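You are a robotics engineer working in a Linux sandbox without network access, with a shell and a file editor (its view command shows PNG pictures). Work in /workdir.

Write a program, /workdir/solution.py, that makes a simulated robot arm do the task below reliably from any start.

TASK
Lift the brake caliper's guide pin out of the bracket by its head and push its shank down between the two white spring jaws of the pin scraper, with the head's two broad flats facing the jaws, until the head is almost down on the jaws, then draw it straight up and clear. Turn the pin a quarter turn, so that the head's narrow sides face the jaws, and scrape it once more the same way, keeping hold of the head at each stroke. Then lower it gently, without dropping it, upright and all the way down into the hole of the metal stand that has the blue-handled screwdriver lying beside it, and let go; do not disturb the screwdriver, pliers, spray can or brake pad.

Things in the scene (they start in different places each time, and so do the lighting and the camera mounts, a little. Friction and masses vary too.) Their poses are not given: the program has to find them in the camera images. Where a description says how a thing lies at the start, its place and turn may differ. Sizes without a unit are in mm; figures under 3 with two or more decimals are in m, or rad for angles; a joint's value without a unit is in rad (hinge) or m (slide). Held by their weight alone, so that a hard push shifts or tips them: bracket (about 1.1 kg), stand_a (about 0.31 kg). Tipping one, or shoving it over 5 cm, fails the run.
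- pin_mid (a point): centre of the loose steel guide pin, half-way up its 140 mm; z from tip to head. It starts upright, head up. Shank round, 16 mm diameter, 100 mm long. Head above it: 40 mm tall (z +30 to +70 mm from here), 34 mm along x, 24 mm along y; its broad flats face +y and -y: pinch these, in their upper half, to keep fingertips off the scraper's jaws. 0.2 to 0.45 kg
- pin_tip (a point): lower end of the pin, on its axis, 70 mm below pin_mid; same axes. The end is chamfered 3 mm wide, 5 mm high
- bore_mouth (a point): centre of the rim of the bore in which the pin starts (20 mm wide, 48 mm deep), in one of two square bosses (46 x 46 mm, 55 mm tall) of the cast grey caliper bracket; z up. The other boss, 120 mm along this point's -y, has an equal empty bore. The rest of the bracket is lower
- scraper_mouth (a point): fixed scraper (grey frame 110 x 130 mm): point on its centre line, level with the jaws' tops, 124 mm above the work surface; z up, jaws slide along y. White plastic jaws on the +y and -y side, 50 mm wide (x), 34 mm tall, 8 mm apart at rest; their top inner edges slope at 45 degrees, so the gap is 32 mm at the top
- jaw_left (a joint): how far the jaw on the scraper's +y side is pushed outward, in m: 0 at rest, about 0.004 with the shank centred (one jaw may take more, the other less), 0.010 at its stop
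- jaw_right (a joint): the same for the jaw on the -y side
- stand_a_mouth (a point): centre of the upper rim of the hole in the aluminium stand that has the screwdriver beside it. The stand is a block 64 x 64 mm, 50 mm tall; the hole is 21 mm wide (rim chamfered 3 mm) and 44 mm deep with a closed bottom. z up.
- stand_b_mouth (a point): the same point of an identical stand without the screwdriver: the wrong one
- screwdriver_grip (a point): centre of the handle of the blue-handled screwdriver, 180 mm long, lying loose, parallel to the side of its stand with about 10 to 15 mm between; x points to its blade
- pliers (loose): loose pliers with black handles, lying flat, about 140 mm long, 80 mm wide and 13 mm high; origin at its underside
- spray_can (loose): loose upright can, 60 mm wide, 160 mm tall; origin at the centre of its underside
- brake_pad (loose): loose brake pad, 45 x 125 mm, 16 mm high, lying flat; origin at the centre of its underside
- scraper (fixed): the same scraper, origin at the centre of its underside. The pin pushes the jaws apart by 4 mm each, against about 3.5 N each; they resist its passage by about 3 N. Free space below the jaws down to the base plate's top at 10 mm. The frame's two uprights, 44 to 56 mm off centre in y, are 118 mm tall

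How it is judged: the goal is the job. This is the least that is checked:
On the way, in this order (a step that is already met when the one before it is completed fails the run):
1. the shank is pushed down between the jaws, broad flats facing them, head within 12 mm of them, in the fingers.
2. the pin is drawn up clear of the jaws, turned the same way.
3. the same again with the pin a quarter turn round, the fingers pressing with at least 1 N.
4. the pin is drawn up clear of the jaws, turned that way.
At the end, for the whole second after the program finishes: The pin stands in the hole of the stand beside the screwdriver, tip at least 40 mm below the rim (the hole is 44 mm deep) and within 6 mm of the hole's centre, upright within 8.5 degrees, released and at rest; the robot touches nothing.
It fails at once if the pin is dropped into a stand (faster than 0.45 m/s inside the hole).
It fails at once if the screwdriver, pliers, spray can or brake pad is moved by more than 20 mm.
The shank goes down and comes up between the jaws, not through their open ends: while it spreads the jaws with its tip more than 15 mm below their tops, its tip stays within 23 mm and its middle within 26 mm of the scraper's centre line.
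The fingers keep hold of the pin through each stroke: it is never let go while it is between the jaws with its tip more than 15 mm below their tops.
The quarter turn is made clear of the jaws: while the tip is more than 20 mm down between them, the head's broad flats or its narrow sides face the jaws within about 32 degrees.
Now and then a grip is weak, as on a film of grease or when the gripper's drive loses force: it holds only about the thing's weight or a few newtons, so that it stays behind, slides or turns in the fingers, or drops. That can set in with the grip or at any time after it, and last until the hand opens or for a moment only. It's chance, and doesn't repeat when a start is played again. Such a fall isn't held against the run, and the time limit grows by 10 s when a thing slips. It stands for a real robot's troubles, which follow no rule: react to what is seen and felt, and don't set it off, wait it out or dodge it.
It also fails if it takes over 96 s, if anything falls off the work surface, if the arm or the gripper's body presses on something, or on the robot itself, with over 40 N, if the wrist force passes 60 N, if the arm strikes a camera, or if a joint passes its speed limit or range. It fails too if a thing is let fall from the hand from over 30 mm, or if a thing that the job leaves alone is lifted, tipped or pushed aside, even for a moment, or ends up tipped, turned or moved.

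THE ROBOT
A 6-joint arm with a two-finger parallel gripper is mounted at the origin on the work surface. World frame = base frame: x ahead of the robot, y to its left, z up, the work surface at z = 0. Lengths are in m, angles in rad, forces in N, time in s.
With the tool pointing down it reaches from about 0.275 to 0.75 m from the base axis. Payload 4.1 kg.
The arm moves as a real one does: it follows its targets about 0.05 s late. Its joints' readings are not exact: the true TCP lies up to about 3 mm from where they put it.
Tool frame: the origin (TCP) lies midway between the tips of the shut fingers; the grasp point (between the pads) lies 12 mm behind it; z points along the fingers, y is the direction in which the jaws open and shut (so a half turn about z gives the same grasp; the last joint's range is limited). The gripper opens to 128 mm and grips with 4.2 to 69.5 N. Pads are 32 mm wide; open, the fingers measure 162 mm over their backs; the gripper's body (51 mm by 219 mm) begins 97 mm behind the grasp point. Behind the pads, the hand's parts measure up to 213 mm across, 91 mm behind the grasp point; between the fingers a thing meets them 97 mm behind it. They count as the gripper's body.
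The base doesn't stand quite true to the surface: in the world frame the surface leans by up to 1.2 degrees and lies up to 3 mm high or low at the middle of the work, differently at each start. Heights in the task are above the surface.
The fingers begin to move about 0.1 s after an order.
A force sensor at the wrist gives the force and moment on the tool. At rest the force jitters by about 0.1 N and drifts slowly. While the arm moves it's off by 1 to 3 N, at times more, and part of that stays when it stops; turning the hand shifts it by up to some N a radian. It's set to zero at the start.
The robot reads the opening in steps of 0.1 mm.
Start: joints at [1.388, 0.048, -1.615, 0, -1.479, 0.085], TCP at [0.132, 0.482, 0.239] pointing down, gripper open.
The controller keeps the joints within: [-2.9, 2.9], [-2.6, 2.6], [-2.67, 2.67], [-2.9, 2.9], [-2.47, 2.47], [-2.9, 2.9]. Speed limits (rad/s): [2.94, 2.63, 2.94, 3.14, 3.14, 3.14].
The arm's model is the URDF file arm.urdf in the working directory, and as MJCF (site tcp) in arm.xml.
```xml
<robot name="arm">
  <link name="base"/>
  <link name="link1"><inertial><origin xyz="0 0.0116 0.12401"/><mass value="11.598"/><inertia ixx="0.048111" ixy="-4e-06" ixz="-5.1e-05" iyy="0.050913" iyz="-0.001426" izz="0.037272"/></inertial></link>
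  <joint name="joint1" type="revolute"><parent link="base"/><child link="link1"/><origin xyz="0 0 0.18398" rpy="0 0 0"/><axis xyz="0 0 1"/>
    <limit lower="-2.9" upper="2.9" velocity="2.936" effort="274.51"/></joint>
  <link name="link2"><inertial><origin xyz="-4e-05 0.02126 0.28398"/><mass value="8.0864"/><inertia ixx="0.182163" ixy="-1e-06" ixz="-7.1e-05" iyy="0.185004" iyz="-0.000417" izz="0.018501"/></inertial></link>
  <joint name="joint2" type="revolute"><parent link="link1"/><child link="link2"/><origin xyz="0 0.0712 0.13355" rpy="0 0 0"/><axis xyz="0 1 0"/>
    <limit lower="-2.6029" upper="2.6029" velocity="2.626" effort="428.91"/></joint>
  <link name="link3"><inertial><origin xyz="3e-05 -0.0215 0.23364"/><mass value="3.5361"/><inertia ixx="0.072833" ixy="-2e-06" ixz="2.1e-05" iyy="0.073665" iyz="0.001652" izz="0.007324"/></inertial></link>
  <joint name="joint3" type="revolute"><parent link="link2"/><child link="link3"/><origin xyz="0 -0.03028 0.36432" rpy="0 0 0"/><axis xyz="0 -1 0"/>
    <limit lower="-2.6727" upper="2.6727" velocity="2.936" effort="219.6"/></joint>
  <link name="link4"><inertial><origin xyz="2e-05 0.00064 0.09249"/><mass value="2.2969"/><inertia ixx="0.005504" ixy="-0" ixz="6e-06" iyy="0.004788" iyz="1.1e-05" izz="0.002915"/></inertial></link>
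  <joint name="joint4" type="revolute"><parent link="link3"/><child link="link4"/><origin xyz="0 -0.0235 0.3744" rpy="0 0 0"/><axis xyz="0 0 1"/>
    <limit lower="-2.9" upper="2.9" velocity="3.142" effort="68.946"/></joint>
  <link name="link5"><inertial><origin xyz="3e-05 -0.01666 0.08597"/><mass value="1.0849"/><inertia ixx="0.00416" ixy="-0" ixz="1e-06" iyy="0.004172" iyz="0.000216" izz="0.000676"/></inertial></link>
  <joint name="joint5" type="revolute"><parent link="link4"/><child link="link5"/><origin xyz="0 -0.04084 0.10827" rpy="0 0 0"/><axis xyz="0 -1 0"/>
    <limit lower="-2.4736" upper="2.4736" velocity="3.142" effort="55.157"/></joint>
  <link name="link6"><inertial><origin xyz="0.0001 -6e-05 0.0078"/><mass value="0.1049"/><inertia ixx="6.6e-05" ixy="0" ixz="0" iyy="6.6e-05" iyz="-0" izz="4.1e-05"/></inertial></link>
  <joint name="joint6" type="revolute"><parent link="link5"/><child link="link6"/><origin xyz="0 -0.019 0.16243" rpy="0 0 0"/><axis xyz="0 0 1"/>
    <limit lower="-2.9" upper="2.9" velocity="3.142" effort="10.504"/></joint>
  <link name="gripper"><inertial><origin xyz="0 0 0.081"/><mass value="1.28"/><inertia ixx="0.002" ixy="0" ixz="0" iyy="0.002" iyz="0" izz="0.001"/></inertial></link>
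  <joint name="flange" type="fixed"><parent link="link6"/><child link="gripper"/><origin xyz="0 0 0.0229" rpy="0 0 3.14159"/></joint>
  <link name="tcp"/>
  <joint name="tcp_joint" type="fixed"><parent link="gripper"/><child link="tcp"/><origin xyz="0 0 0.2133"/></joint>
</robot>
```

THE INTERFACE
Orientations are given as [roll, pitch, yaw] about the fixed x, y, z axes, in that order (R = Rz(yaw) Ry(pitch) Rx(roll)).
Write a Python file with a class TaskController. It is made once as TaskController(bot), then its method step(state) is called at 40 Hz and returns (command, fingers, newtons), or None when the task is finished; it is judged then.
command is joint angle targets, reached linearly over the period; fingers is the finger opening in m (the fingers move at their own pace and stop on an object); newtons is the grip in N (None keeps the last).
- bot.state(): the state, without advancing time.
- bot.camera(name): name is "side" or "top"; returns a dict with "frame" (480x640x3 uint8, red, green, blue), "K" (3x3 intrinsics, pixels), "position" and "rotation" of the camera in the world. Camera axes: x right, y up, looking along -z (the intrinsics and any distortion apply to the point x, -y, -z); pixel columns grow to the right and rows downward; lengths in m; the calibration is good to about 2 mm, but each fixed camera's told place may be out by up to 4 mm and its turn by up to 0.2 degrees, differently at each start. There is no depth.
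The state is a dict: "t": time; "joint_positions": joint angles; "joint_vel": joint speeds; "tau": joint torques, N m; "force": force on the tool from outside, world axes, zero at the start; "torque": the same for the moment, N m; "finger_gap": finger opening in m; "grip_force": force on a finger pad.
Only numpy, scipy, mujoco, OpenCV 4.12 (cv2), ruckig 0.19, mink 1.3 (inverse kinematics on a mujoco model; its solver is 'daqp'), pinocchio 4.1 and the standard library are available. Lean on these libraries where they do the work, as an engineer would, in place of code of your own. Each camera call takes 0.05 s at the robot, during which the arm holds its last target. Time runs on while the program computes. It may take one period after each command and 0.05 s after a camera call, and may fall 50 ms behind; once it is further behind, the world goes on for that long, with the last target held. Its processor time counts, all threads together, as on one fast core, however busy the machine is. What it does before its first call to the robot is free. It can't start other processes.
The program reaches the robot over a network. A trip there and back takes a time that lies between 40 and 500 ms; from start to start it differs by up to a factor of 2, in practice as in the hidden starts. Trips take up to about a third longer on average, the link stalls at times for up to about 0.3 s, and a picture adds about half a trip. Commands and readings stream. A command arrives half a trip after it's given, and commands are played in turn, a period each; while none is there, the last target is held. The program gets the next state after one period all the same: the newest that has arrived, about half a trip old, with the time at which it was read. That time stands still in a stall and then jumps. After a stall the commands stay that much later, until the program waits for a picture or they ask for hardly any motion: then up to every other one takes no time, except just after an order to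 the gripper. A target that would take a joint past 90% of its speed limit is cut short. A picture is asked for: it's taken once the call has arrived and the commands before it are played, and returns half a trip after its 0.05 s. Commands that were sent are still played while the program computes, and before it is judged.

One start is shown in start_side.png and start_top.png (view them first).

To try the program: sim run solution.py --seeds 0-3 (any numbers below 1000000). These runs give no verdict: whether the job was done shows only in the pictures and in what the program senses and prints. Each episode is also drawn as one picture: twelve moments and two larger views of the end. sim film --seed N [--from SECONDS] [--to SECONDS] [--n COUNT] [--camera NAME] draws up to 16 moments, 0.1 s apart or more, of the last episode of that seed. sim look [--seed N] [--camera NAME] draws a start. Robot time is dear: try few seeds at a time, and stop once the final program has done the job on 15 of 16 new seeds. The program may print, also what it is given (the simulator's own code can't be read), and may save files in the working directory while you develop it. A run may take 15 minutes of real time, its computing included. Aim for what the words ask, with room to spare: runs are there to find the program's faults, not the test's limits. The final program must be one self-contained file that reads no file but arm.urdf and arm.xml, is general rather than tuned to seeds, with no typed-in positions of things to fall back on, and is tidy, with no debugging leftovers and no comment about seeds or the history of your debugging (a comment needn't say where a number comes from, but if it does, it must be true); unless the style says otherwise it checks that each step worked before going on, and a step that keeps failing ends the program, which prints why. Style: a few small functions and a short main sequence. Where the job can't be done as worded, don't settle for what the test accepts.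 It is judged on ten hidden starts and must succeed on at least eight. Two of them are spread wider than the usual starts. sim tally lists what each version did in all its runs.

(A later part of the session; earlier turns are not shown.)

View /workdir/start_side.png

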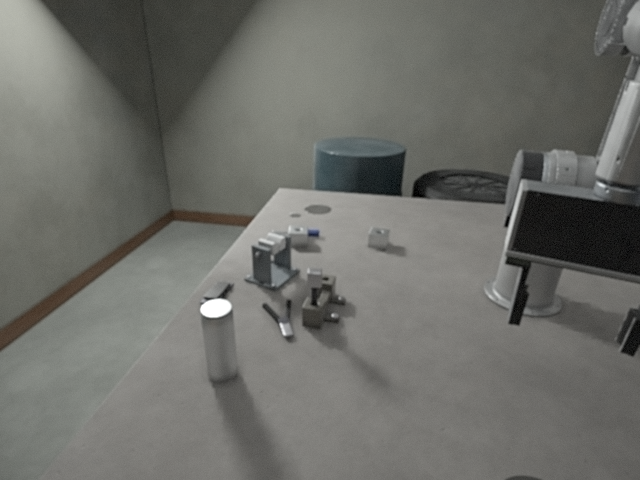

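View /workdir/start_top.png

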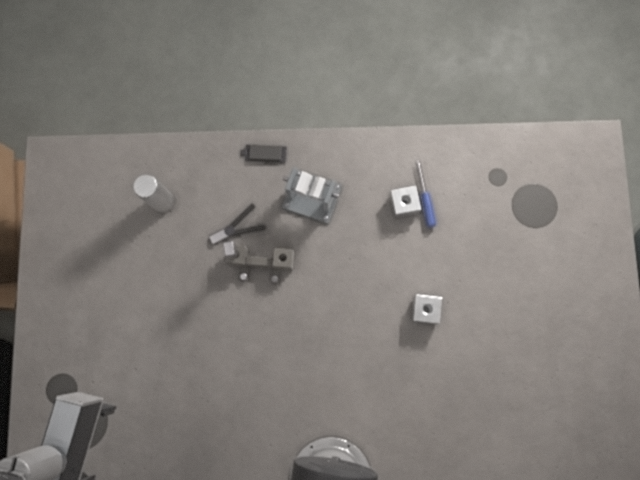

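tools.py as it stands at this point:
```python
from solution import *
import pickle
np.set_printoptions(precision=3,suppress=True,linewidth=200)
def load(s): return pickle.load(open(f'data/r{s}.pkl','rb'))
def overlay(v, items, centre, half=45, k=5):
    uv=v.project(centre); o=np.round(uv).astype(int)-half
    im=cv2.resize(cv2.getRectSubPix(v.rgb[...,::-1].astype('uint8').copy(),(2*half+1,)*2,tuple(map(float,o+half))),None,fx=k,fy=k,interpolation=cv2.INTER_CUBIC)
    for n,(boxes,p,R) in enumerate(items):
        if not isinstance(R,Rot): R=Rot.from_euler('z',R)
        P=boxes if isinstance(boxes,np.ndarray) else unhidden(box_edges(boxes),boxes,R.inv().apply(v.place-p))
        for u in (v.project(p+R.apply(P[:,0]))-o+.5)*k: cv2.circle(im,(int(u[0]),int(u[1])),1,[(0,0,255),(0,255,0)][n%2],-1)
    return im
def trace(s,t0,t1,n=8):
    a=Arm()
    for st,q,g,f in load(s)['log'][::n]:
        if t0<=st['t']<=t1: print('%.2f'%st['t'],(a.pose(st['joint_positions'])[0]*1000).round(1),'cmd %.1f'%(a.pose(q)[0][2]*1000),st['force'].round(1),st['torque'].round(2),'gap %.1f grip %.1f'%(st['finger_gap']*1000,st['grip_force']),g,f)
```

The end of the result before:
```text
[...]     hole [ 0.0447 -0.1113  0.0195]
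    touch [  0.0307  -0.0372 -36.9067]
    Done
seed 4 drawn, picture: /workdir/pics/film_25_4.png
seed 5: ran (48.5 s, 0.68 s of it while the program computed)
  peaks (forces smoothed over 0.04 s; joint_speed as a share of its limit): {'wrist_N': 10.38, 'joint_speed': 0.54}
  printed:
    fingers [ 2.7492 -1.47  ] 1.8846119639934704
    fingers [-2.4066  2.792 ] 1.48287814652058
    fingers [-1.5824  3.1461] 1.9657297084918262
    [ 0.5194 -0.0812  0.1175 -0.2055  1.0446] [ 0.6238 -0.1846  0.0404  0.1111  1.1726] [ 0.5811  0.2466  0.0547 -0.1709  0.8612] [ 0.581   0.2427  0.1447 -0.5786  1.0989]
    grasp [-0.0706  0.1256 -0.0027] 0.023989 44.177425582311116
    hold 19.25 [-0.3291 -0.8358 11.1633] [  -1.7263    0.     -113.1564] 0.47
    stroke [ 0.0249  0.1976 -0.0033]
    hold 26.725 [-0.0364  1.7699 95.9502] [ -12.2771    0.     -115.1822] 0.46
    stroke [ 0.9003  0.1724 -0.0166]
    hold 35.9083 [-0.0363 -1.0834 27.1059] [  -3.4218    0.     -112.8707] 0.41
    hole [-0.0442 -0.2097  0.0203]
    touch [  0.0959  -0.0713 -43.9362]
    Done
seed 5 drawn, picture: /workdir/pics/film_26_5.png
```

```bash
cd /workdir; python3 - <<'E'
from tools import *
trace(0,37,43.5,6); print(); trace(4,41,45,6);print(); trace(1,40,43,4)
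a=Arm();cols=[]
for s in range(6):
  d=load(s);ims=[]
  for p in d['pics'][5:]:
    v=View(p['shots'],d['errors'][p['name']]); P,R=a.pose(p['st']['joint_positions']); 
    ims.append(overlay(v,[],P-.04*UP if len(ims)<5 else d['stand'][0]+.03*UP,30,4))
  cols.append(np.hstack(ims))
cv2.imwrite('v.png',np.vstack(cols))
E
sim tally
```

View /workdir/v.png

```text
37.01 [ 544.9 -147.4  185.7] cmd 184.8 [ 0.7 -0.7 -4.1] [-0.01 -0.01 -0.  ] gap 23.8 grip 44.6 0 45.0
37.17 [ 544.8 -147.4  185.5] cmd 183.0 [ 0.5 -0.8 -3.9] [-0.01 -0.03 -0.01] gap 23.8 grip 44.6 0 45.0
37.28 [ 544.8 -147.4  185.1] cmd 180.0 [ 0.8 -1.1 -4.1] [-0.03 -0.04 -0.02] gap 23.8 grip 44.6 0 45.0
37.47 [ 544.9 -147.4  182.8] cmd 176.3 [ 0.7 -1.  -4.2] [-0.01 -0.02 -0.01] gap 23.8 grip 44.6 0 45.0
37.62 [ 544.7 -147.4  178.9] cmd 172.5 [ 0.9 -1.3 -4.5] [-0.03 -0.04 -0.02] gap 23.8 grip 44.6 0 45.0
37.75 [ 544.3 -147.3  175.2] cmd 168.8 [ 0.8 -1.1 -4. ] [-0.01 -0.03 -0.  ] gap 23.8 grip 44.6 0 45.0
37.91 [ 544.8 -147.4  172.1] cmd 165.0 [ 0.8 -1.3 -3.4] [-0.02 -0.03 -0.  ] gap 23.8 grip 44.6 0 45.0
38.05 [ 544.6 -147.4  168.5] cmd 161.3 [ 0.6 -0.9 -4.2] [-0.01 -0.03 -0.01] gap 23.8 grip 44.6 0 45.0
38.19 [ 544.6 -147.4  164.8] cmd 157.5 [ 1.  -1.2 -3.5] [-0.03 -0.04 -0.01] gap 23.8 grip 44.6 0 45.0
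38.36 [ 544.6 -147.3  160.7] cmd 153.8 [ 0.9 -1.  -3.7] [ 0.   -0.05 -0.02] gap 23.8 grip 44.6 0 45.0
38.50 [ 544.6 -147.4  157.2] cmd 150.0 [ 0.7 -0.9 -3.9] [-0.03 -0.03 -0.01] gap 23.8 grip 44.6 0 45.0
38.66 [ 544.6 -147.4  153.2] cmd 146.3 [ 0.6 -0.7 -4.2] [-0.01 -0.03 -0.  ] gap 23.8 grip 44.6 0 45.0
38.80 [ 544.6 -147.4  149.7] cmd 142.6 [ 1.4 -0.8 -4. ] [-0.02 -0.05 -0.01] gap 23.8 grip 44.6 0 45.0
38.97 [ 544.6 -147.4  145.5] cmd 138.8 [ 1.4 -0.3 -4.1] [-0.02 -0.08 -0.  ] gap 23.8 grip 44.6 0 45.0
39.11 [ 544.6 -147.4  143.9] cmd 135.1 [ 0.6 -0.3 -3.9] [ 0.   -0.02 -0.02] gap 23.8 grip 44.6 0 45.0
39.27 [ 544.9 -147.4  140.4] cmd 131.3 [ 0.7 -0.8 -4.6] [-0.03 -0.04 -0.02] gap 23.8 grip 44.6 0 45.0
39.41 [ 544.4 -147.3  136.1] cmd 127.6 [ 0.9 -1.1 -3.9] [-0.03 -0.04 -0.02] gap 23.8 grip 44.6 0 45.0
39.55 [ 544.5 -147.3  132.7] cmd 124.3 [ 0.9 -0.7 -4.4] [-0.01 -0.05 -0.01] gap 23.8 grip 44.6 0 45.0
39.71 [ 544.6 -147.4  128.9] cmd 122.2 [ 1.5 -1.1 -4.1] [-0.01 -0.04 -0.  ] gap 23.8 grip 44.6 0 45.0
39.86 [ 544.5 -147.4  125.3] cmd 121.5 [ 0.8 -0.6 -4.1] [-0.02 -0.04 -0.01] gap 23.8 grip 44.6 0 45.0
40.01 [ 544.5 -147.3  122.6] cmd 121.4 [ 0.9 -0.8 -4.4] [-0.03 -0.03 -0.02] gap 23.8 grip 44.6 0 45.0
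40.17 [ 544.6 -147.3  121.5] cmd 121.1 [ 0.9 -0.6 -4.2] [-0.03 -0.02 -0.01] gap 23.8 grip 44.6 0 45.0
40.30 [ 544.7 -147.4  121.4] cmd 120.4 [ 0.8 -0.8 -4.1] [-0.02 -0.03 -0.01] gap 23.8 grip 44.6 0 45.0
40.47 [ 544.8 -147.4  121.2] cmd 119.7 [ 1.1 -0.6 -4. ] [-0.02 -0.04  0.01] gap 23.8 grip 44.6 0 45.0
40.62 [ 544.7 -147.3  120.3] cmd 118.9 [ 1.  -0.5 -4.1] [-0.   -0.03 -0.02] gap 23.8 grip 44.6 0 45.0
40.76 [ 544.6 -147.4  119.4] cmd 118.2 [ 0.9 -0.6 -3.9] [-0.01 -0.05  0.  ] gap 23.8 grip 44.6 0 45.0
40.92 [ 544.6 -147.4  118.6] cmd 117.4 [ 0.7 -0.6 -3.9] [-0.02 -0.04 -0.  ] gap 23.8 grip 44.6 0 45.0
41.04 [ 544.6 -147.4  118.1] cmd 116.7 [ 0.5 -0.6 -3.7] [-0.01 -0.04 -0.01] gap 23.8 grip 44.6 0 45.0
41.22 [ 544.8 -147.4  117.5] cmd 116.2 [ 0.2 -0.4  4.1] [ 0.11  0.2  -0.01] gap 23.8 grip 44.6 0 45.0
41.33 [ 544.9 -147.4  117.5] cmd 116.7 [-0.5  0.1  7.8] [ 0.27  0.54 -0.  ] gap 24.0 grip 44.6 0 45.0
41.48 [ 545.1 -147.4  117.4] cmd 117.5 [-1.1  0.6 12.1] [ 0.39  0.75 -0.02] gap 24.0 grip 44.7 0 45.0
41.66 [ 545.  -147.5  117.5] cmd 117.6 [-1.   0.4  9.5] [ 0.36  0.69 -0.01] gap 24.0 grip 44.7 0 45.0
41.82 [ 544.9 -147.4  117.5] cmd 117.6 [-0.5 -0.1  5.8] [ 0.23  0.44 -0.01] gap 24.0 grip 44.6 0 45.0
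41.97 [ 544.9 -147.4  117.5] cmd 117.6 [-0.3 -0.   5.9] [0.23 0.45 0.01] gap 24.0 grip 44.6 0 45.0
42.09 [ 544.9 -147.4  117.5] cmd 117.6 [-0.4  0.   5.8] [0.22 0.44 0.  ] gap 24.0 grip 44.6 0.048 45.0
42.27 [ 544.9 -147.4  117.5] cmd 117.6 [-0.4  0.   5.9] [ 0.23  0.44 -0.01] gap 24.0 grip 44.6 0.048 45.0
42.41 [ 544.9 -147.5  117.4] cmd 117.6 [ 0.8 -0.7 -0.1] [-0.02 -0.01  0.  ] gap 37.0 grip 0.0 0.048 45.0
42.53 [ 544.9 -147.5  117.5] cmd 117.6 [ 0.8 -0.8  0.1] [-0.02 -0.03 -0.01] gap 47.2 grip 0.0 0.048 45.0
42.70 [ 544.9 -147.5  117.5] cmd 118.2 [ 1.1 -0.8  0.2] [-0.03 -0.03 -0.01] gap 48.0 grip 0.0 0.048 45.0
42.85 [ 544.7 -147.5  117.5] cmd 127.9 [ 1.  -0.7  0.2] [-0.01 -0.03 -0.01] gap 48.0 grip 0.0 0.048 45.0
43.00 [ 543.9 -147.3  118.4] cmd 154.9 [ 1.2 -0.7 -0.3] [-0.03 -0.04 -0.02] gap 48.0 grip 0.0 0.048 45.0
43.17 [ 542.2 -147.   133.5] cmd 197.0 [ 1.6  0.7 -1.8] [-0.03 -0.02 -0.02] gap 48.0 grip 0.0 0.048 45.0
43.31 [ 543.2 -147.2  164.8] cmd 242.6 [ 1.  -3.8 -0. ] [-0.03 -0.06 -0.01] gap 48.0 grip 0.0 0.048 45.0
43.47 [ 543.9 -147.3  214. ] cmd 278.2 [ 1.7 -1.5 -0.8] [-0.03 -0.04 -0.01] gap 48.0 grip 0.0 0.048 45.0

41.02 [ 429.5 -221.   146.3] cmd 136.5 [-0.   1.  -3.3] [ 0.02 -0.   -0.  ] gap 23.8 grip 44.9 0 45.0
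41.19 [ 429.6 -221.   142. ] cmd 132.8 [ 0.1  0.6 -3.6] [ 0.02 -0.01 -0.  ] gap 23.8 grip 44.9 0 45.0
41.30 [ 429.5 -221.   139.2] cmd 129.1 [ 0.6  0.9 -3.5] [ 0.02 -0.02 -0.01] gap 23.8 grip 44.9 0 45.0
41.48 [ 429.6 -221.   134.9] cmd 126.4 [ 0.5  0.3 -3.6] [ 0.03 -0.03 -0.01] gap 23.8 grip 44.9 0 45.0
41.64 [ 429.5 -221.   130.7] cmd 125.0 [-0.   1.2 -3.3] [ 0.02 -0.02  0.01] gap 23.8 grip 44.9 0 45.0
41.79 [ 429.5 -221.   127.3] cmd 124.7 [ 0.3  1.2 -3.9] [ 0.05 -0.09  0.01] gap 23.8 grip 44.9 0 45.0
41.93 [ 429.5 -221.   125.4] cmd 124.7 [ 0.2  0.6 -3.3] [ 0.05 -0.08 -0.01] gap 23.8 grip 44.9 0 45.0
42.08 [ 429.5 -221.   124.7] cmd 124.1 [-0.1  0.8 -3.6] [ 0.03 -0.01 -0.  ] gap 23.8 grip 44.9 0 45.0
42.23 [ 429.6 -221.   124.7] cmd 123.4 [-0.1  0.9 -3.4] [ 0.03 -0.   -0.01] gap 23.8 grip 44.9 0 45.0
42.38 [ 429.7 -221.1  124.5] cmd 122.6 [-0.2  0.9 -3.2] [ 0.02  0.01 -0.01] gap 23.8 grip 44.9 0 45.0
42.53 [ 429.6 -221.   123.5] cmd 121.9 [ 0.3  1.1 -3.6] [ 0.03 -0.   -0.02] gap 23.8 grip 44.9 0 45.0
42.69 [ 429.5 -221.   122.6] cmd 121.1 [ 0.7  0.6 -3.1] [ 0.02 -0.03 -0.02] gap 23.8 grip 44.9 0 45.0
42.84 [ 429.6 -221.   121.9] cmd 120.4 [ 0.7  0.8 -3.5] [ 0.02 -0.01  0.01] gap 23.8 grip 44.9 0 45.0
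42.98 [ 429.8 -221.1  121.8] cmd 120.4 [-0.8  1.6  5.8] [ 0.33  0.41 -0.  ] gap 23.8 grip 44.9 0 45.0
43.14 [ 429.9 -221.2  121.7] cmd 121.3 [-2.3  2.6 14.7] [ 0.7   0.96 -0.02] gap 23.8 grip 44.9 0 45.0
43.28 [ 429.9 -221.2  121.6] cmd 121.8 [-2.4  2.7 15.9] [ 0.71  1.01 -0.02] gap 23.8 grip 44.9 0 45.0
43.44 [ 429.8 -221.1  121.7] cmd 121.8 [-1.7  2.2 11.2] [0.56 0.74 0.01] gap 23.8 grip 44.9 0 45.0
43.59 [ 429.7 -221.1  121.7] cmd 121.8 [-0.9  1.8  8.4] [ 0.4   0.53 -0.01] gap 23.8 grip 44.9 0 45.0
43.71 [ 429.8 -221.1  121.7] cmd 121.8 [-0.9  1.9  8.3] [ 0.41  0.51 -0.01] gap 23.8 grip 44.9 0 45.0
43.89 [ 429.8 -221.1  121.7] cmd 121.8 [-1.   1.8  8.3] [ 0.41  0.51 -0.  ] gap 23.8 grip 44.9 0.048 45.0
44.03 [ 429.8 -221.1  121.8] cmd 121.8 [-1.1  1.8  8.3] [ 0.41  0.53 -0.01] gap 23.8 grip 44.9 0.048 45.0
44.19 [ 429.8 -221.1  121.7] cmd 121.8 [0.4 0.7 0.4] [ 0.02 -0.02 -0.01] gap 41.3 grip 0.0 0.048 45.0
44.34 [ 429.7 -221.1  121.7] cmd 121.8 [ 0.2  0.8 -0. ] [ 0.03 -0.01 -0.  ] gap 47.7 grip 0.0 0.048 45.0
44.49 [ 429.8 -221.1  121.7] cmd 124.1 [ 0.4  0.8 -0. ] [ 0.04 -0.02  0.  ] gap 48.0 grip 0.0 0.048 45.0
44.63 [ 429.8 -221.1  121.7] cmd 139.1 [ 0.4  0.8 -0. ] [ 0.02 -0.04 -0.01] gap 48.0 grip 0.0 0.048 45.0
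44.78 [ 428.5 -220.6  122.8] cmd 171.9 [ 0.3  0.7 -0.5] [ 0.04  0.01 -0.01] gap 48.0 grip 0.0 0.048 45.0
44.94 [ 427.2 -220.   134.3] cmd 216.2 [-1.3  1.1 -2.4] [ 0.03  0.01 -0.01] gap 48.0 grip 0.0 0.048 45.0

40.05 [ 432.5 -237.9  122.5] cmd 120.4 [-1.  -0.2 -3.1] [ 0.    0.   -0.01] gap 23.8 grip 45.0 0 45.0
40.14 [ 432.5 -237.9  122.1] cmd 119.9 [-1.1  0.4 -3.2] [-0.02 -0.    0.  ] gap 23.8 grip 45.0 0 45.0
40.24 [ 432.5 -237.9  121.5] cmd 119.4 [-0.8  0.5 -2.8] [-0.01  0.01  0.  ] gap 23.8 grip 45.0 0 45.0
40.33 [ 432.5 -237.9  121.1] cmd 118.9 [-1.   0.3 -3.3] [-0.02  0.01  0.01] gap 23.8 grip 45.0 0 45.0
40.43 [ 432.5 -237.9  120.6] cmd 118.4 [-1.   0.3 -3. ] [ 0.01  0.03 -0.01] gap 23.8 grip 45.0 0 45.0
40.54 [ 432.5 -237.9  120.1] cmd 117.9 [-1.   0.3 -3.3] [-0.   -0.    0.01] gap 23.8 grip 45.0 0 45.0
40.64 [ 432.5 -237.9  119.5] cmd 117.4 [-0.8  0.1 -3.1] [ 0.01 -0.    0.  ] gap 23.8 grip 45.0 0 45.0
40.75 [ 432.5 -237.9  119.1] cmd 116.9 [-0.9  0.2 -3.2] [ 0.01 -0.01  0.  ] gap 23.8 grip 45.0 0 45.0
40.85 [ 432.5 -237.8  118.5] cmd 116.4 [-1.   0.2 -3.1] [0.   0.   0.01] gap 23.8 grip 45.0 0 45.0
40.94 [ 432.5 -237.9  118.1] cmd 115.9 [-0.8  0.1 -2.7] [-0.   -0.01 -0.01] gap 23.8 grip 45.0 0 45.0
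41.05 [ 432.5 -237.9  117.5] cmd 115.4 [-0.6  0.5 -3. ] [-0.01  0.01  0.  ] gap 23.8 grip 45.0 0 45.0
41.13 [ 432.6 -237.9  117.2] cmd 115.0 [-0.9  0.8  4.7] [ 0.19  0.15 -0.01] gap 23.8 grip 45.0 0 45.0
41.25 [ 432.7 -238.   117.2] cmd 115.2 [-2.2  1.9  7.6] [ 0.52  0.48 -0.01] gap 23.8 grip 45.0 0 45.0
41.35 [ 432.8 -238.1  117.1] cmd 115.8 [-2.8  2.6 13.6] [0.79 0.76 0.  ] gap 23.8 grip 45.0 0 45.0
41.43 [ 432.9 -238.1  117.1] cmd 116.6 [-3.8  3.2 17.5] [ 1.03  1.02 -0.01] gap 23.8 grip 45.0 0 45.0
41.46 [ 432.9 -238.1  117.1] cmd 117.1 [-4.   3.1 19.2] [ 1.04  1.1  -0.01] gap 23.8 grip 45.0 0 45.0
41.65 [ 433.1 -238.3  117. ] cmd 117.2 [-4.4  4.  22.2] [ 1.25  1.24 -0.  ] gap 23.8 grip 45.0 0 45.0
41.74 [ 433.  -238.3  117. ] cmd 117.2 [-3.6  3.4 20.1] [1.09 0.98 0.  ] gap 23.8 grip 45.0 0 45.0
41.85 [ 432.9 -238.2  117.2] cmd 117.2 [-2.3  2.5 11.4] [ 0.78  0.53 -0.01] gap 23.8 grip 45.0 0 45.0
41.94 [ 432.8 -238.2  117.2] cmd 117.2 [-1.7  2.2  9.2] [ 0.64  0.32 -0.  ] gap 23.8 grip 45.0 0 45.0
42.03 [ 432.8 -238.2  117.2] cmd 117.2 [-1.6  2.1  9.3] [ 0.62  0.32 -0.  ] gap 23.8 grip 45.0 0.048 45.0
42.15 [ 432.8 -238.2  117.2] cmd 117.2 [-1.6  2.1  9.4] [ 0.61  0.3  -0.  ] gap 23.8 grip 45.0 0.048 45.0
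42.24 [ 432.8 -238.2  117.1] cmd 117.2 [-1.7  0.4  0.3] [0.03 0.08 0.  ] gap 25.3 grip 0.0 0.048 45.0
42.34 [ 432.8 -238.2  117.1] cmd 117.2 [-0.7  0.1  0.6] [-0.   -0.02 -0.01] gap 41.3 grip 0.0 0.048 45.0
42.44 [ 432.8 -238.2  117.1] cmd 117.2 [-1.   0.2  0.5] [-0.01 -0.02 -0.01] gap 47.2 grip 0.0 0.048 45.0
42.52 [ 432.8 -238.2  117.1] cmd 117.3 [-0.8  0.3  0.4] [-0.   -0.   -0.01] gap 47.8 grip 0.0 0.048 45.0
42.64 [ 432.7 -238.2  117. ] cmd 119.4 [-0.9  0.2  0.3] [-0.   -0.01 -0.01] gap 48.0 grip 0.0 0.048 45.0
42.74 [ 432.6 -238.1  117. ] cmd 127.5 [-0.9  0.3  0.4] [ 0.01 -0.01 -0.01] gap 48.0 grip 0.0 0.048 45.0
42.84 [ 431.6 -237.6  117.8] cmd 143.5 [-0.8 -0.1 -0.6] [-0.01 -0.   -0.01] gap 48.0 grip 0.0 0.048 45.0
42.95 [ 430.  -237.   124.1] cmd 167.3 [-0.9  0.  -1.5] [0.01 0.02 0.  ] gap 48.0 grip 0.0 0.048 45.0
version 1, grab.py: 12 runs, on seeds 0-11; peak wrist force 0 N, highest fall 0 mm, largest shift of a thing to be left alone 0 mm
version 2, probe.py: 1 runs, on seeds 0; peak wrist force 0 N, highest fall 0 mm, largest shift of a thing to be left alone 0 mm
version 3, dev.py: 1 runs, on seeds 0; peak wrist force 20 N, highest fall 26 mm, largest shift of a thing to be left alone 0 mm
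version 4, dev.py: 6 runs, on seeds 0-2,6,9-10; peak wrist force 3 N, highest fall 0 mm, largest shift of a thing to be left alone 0 mm
version 5, dev.py: 6 runs, on seeds 0-5; peak wrist force 22 N, highest fall 0 mm, largest shift of a thing to be left alone 3 mm
The program as it stands hasn't run.
```

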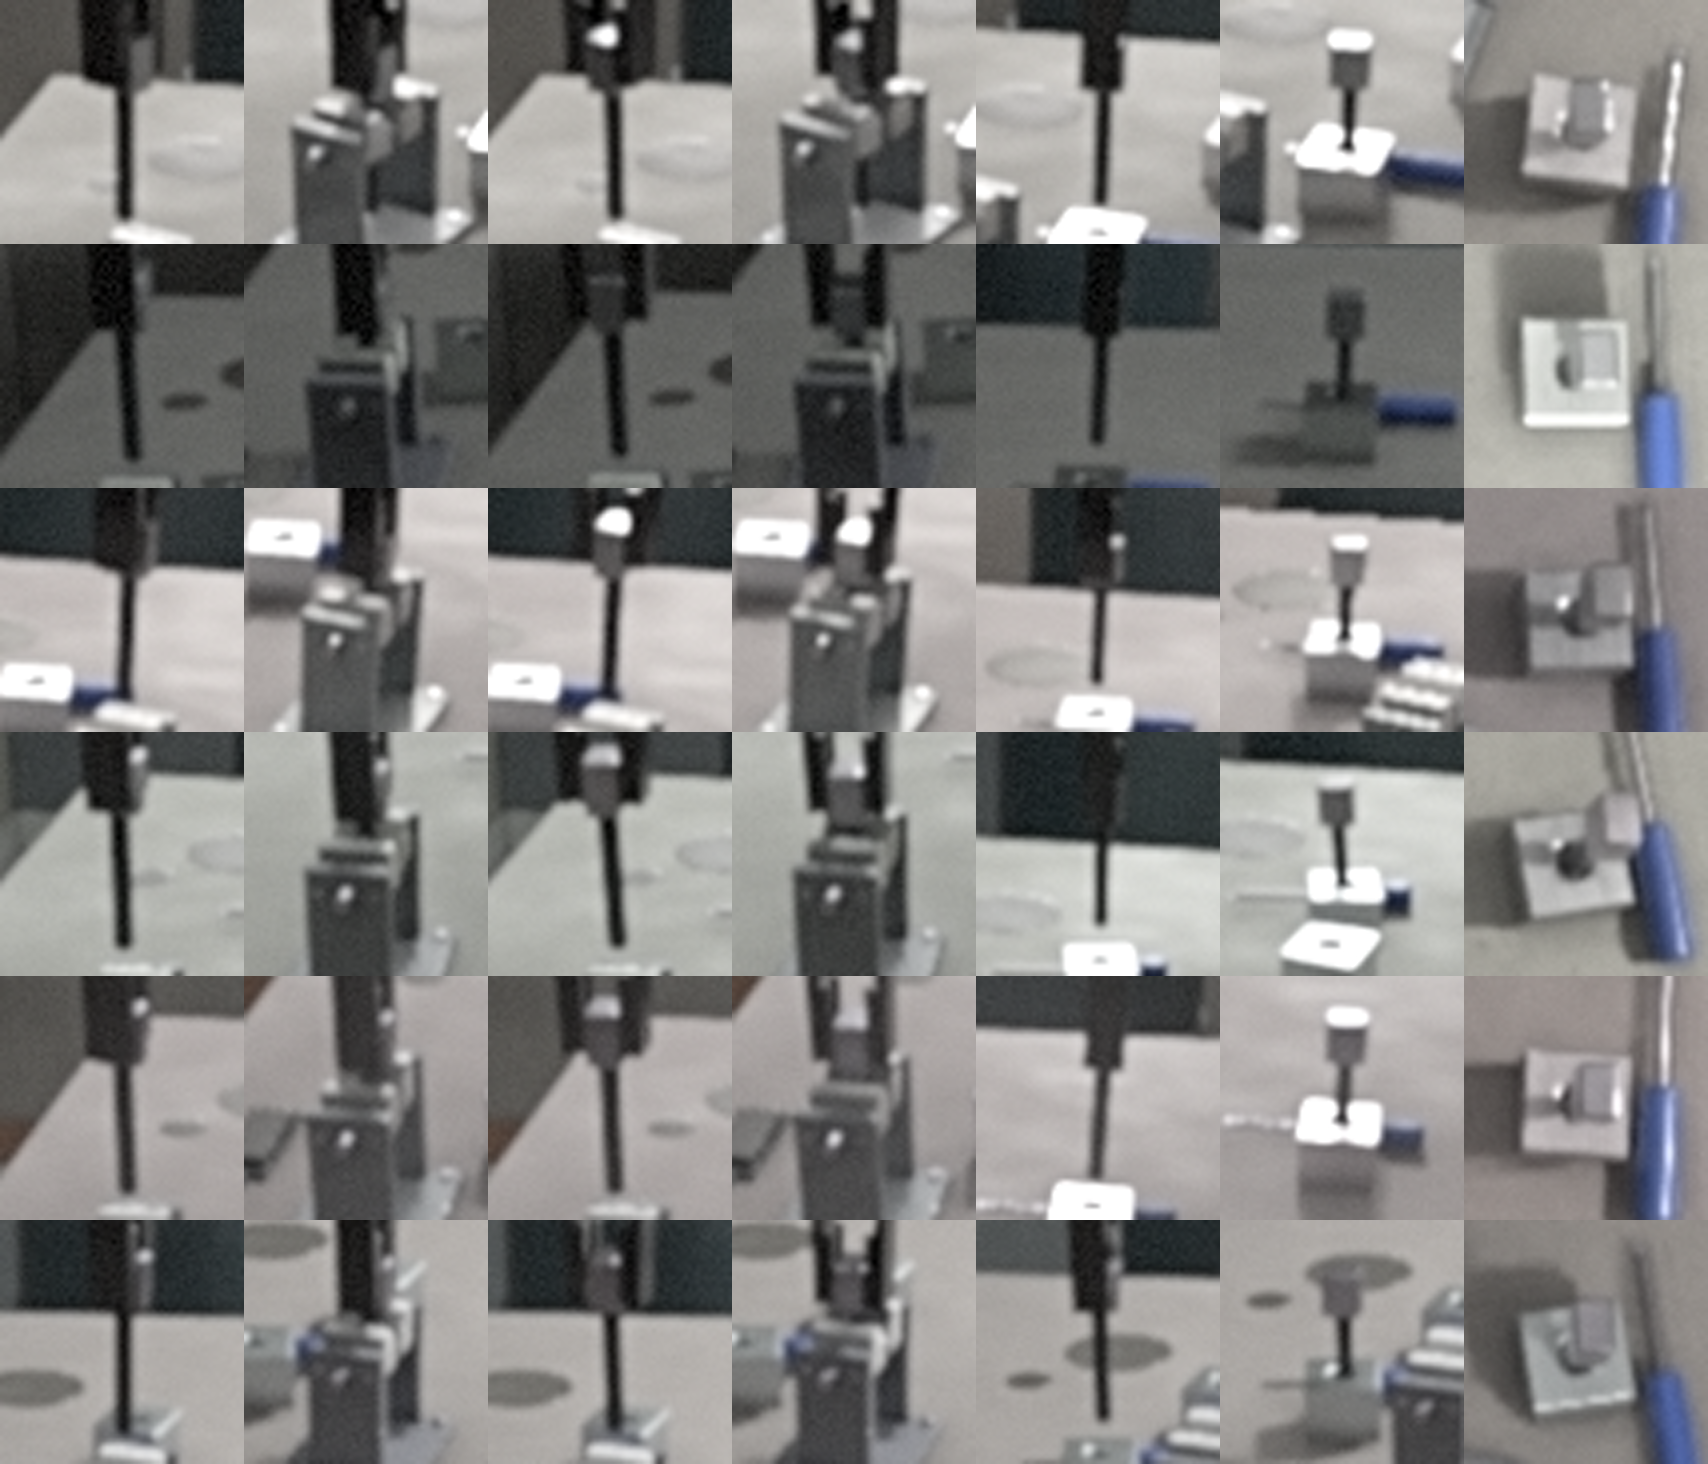

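```bash
cd /workdir; cat > t4.py <<'E'
from tools import *
import sys
a=Arm()
for s in sys.argv[1:]:
  d=load(s); V=[View(p['shots'],d['errors'][p['name']]) for p in d['pics']]
  print('seed',s,d['errors']['top']*1000,d['errors']['side']*1000)
  for n,M in(('stand',STAND),('scraper',SCRAPER),('bracket',BRACKET)):
    p,y=d[n][:2]
    t0=fit([V[0]],M,p,y,(.006,.006,0,.1))[0]; t1=fit([V[-1]],M,p,y,(.006,.006,0,.1))[0]; sd=fit([V[1]],M,p,y,(.008,0,.01,0))[0]
    v=View(d['pics'][1]['shots'],d['errors']['side']); v.slope*=(1-.9*cv2.dilate(np.float32(v.rgb.min(2)>245),np.ones((5,5))))[...,None]
    print('  ',n,'top',(t0-p)[:2]*1000,'moved',(t1-t0)[:2]*1000,'side',(sd-p)[::2]*1000,'noglare',(fit([v],M,p,y,(.008,0,.01,0))[0]-p)[::2]*1000)
  T=np.array([l[0]['t'] for l in d['log']]); P=np.array([a.pose(l[0]['joint_positions'])[0] for l in d['log']]); F=np.array([l[0]['force'] for l in d['log']])
  for i in(5,7):
    m=(T>d['pics'][i]['st']['t'])&(T<d['pics'][i+1]['st']['t']); dep=(d['scraper'][0][2]-P[m,2]+.114)*1000
    print('   F@depth 0,2..',np.interp(np.arange(0,30,2),dep,F[m,2]-F[m,2][0]).round(1),'end',dep[-1].round(1),(F[m,2][-1]-F[m,2][0]).round(1))
E
python3 t4.py 0 1 2 3 4 5
```

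```text
seed 0 [-1.808  0.44  -7.492 -0.401  1.686  3.093] [-1.009  0.41  -0.416  0.273  0.239 -0.427]
   stand top [0.845 0.16 ] moved [ 0.234 -0.194] side [-2.32  -0.462] noglare [-3.101 -1.003]
   scraper top [1.073 0.05 ] moved [0.037 0.022] side [-3.066 -0.009] noglare [-3.325 -0.187]
   bracket top [0.669 0.168] moved [ 0.234 -0.47 ] side [-1.715  0.736] noglare [-1.715  0.736]
   F@depth 0,2.. [-0.6 -0.9 -0.7 -0.4  0.3  3.3 11.7  4.7  5.8  1.7  2.1  1.6  1.9  1.9  2.2] end 94.7 1.6
   F@depth 0,2.. [-0.3 -0.6  1.2  1.5  1.5  4.6  6.1  5.9  7.2  2.1  2.7  2.2  2.1  2.   2.3] end 94.9 2.2
seed 1 [ 0.988 -2.4   -7.097 -2.708 -0.799  2.203] [-1.292  0.479 -0.456  0.314  0.308 -0.565]
   stand top [-0.019  0.001] moved [-2.67  -0.435] side [0.382 0.088] noglare [0.382 0.088]
   scraper top [-0.274  0.446] moved [ 0.105 -0.087] side [0.056 0.063] noglare [0.056 0.063]
   bracket top [-0.411 -0.152] moved [ 0.826 -0.483] side [3.207 0.242] noglare [3.207 0.242]
   F@depth 0,2.. [-0.6 -0.1 -0.5 -0.3 -0.2 -0.1  1.7  4.4  3.6  5.7  2.2  1.9  1.5  1.6  1.9] end 95.0 1.2
   F@depth 0,2.. [-1.  -0.5  0.5  0.3  0.6  1.6  4.1  3.4  2.5  1.5  0.6  2.4  2.7  2.3  2.1] end 94.9 1.5
seed 2 [-2.634  0.504 -7.787 -0.141  2.499  2.457] [-4.482 -0.163  1.012 -0.46   1.316 -1.827]
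   stand top [-0.178 -0.114] moved [-0.498 -3.047] side [-0.098  0.006] noglare [ 0.335 -3.643]
   scraper top [ 0.395 -0.164] moved [0.208 0.125] side [-0.431  0.212] noglare [-0.522  0.274]
   bracket top [0.606 0.259] moved [-2.733 -1.512] side [-0.729  0.017] noglare [-0.548  0.101]
   F@depth 0,2.. [ 0.3  0.6  0.9  0.6  0.4 -0.1  2.   9.8  6.1  7.2  2.1  2.7  2.6  2.6  2.7] end 95.0 2.4
   F@depth 0,2.. [ 0.5  0.6  0.8  0.1 -0.2  0.3 12.5  5.4  5.7  1.9  2.   1.9  2.1  1.4  2.2] end 94.9 1.8
seed 3 [-0.114  2.044 -8.079  1.22   0.356  2.097] [-0.751  0.975 -1.521  0.877  0.134 -0.347]
   stand top [ 0.06  -0.167] moved [-0.756  3.085] side [-0.626  0.036] noglare [-0.53  -2.876]
   scraper top [-2.456 -0.089] moved [-0.244  0.269] side [ 0.183 -0.021] noglare [ 0.183 -0.021]
   bracket top [-0.442 -0.079] moved [-3.048 -1.896] side [0.219 0.121] noglare [ 0.081 -0.27 ]
   F@depth 0,2.. [-0.2  0.3  0.4  0.2  0.2 -0.2  0.3  4.9  6.9  4.4  3.4  2.2  2.5  2.6  2.5] end 95.0 1.8
   F@depth 0,2.. [-0.5 -0.6 -0.5 -0.5  0.2 -0.1 -0.   2.9  5.4  5.4  5.6  2.3  2.9  2.7  2.5] end 94.9 2.4
seed 4 [ 1.123  1.071 -6.601  0.432 -0.898  5.349] [-1.739  0.173  0.193 -0.03   0.483 -0.704]
   stand top [ 0.817 -0.111] moved [-0.023 -0.005] side [-1.711  0.424] noglare [-2.538 -0.264]
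   scraper top [ 0.507 -0.204] moved [-0.032 -0.001] side [-0.573  0.059] noglare [-0.573  0.059]
   bracket top [0.542 0.031] moved [-0.214 -0.49 ] side [-0.835 -0.007] noglare [-0.893  0.091]
   F@depth 0,2.. [0.7 1.1 1.1 0.5 0.5 4.4 6.9 4.9 4.2 0.4 1.3 0.5 1.1 1.  1.7] end 94.9 1.5
   F@depth 0,2.. [0.1 0.5 0.6 0.9 3.4 4.9 5.4 4.7 6.5 2.4 2.6 1.9 1.8 1.7 2. ] end 94.9 1.8
seed 5 [ 0.005  0.521 -6.649 -0.172  0.131  4.314] [-1.14   1.268 -1.7    1.034  0.233 -0.52 ]
   stand top [-0.073 -0.058] moved [-2.677  0.927] side [0.369 0.051] noglare [0.369 0.051]
   scraper top [-0.288 -0.097] moved [0.616 0.099] side [0.082 0.1  ] noglare [0.082 0.1  ]
   bracket top [ 1.902 -0.427] moved [-5.873  0.506] side [-0.551 -0.094] noglare [-0.551 -0.094]
   F@depth 0,2.. [ 0.   0.1 -0.1  0.1 -0.1 -0.   2.4  7.2  4.   4.6  0.6  1.1  1.9  1.6  1.6] end 94.9 1.1
   F@depth 0,2.. [ 1.2  0.6  0.3  0.1  0.3  1.8  3.4 11.2  4.1  6.3  2.2  1.9  1.1  1.3  1.5] end 94.9 1.6
```

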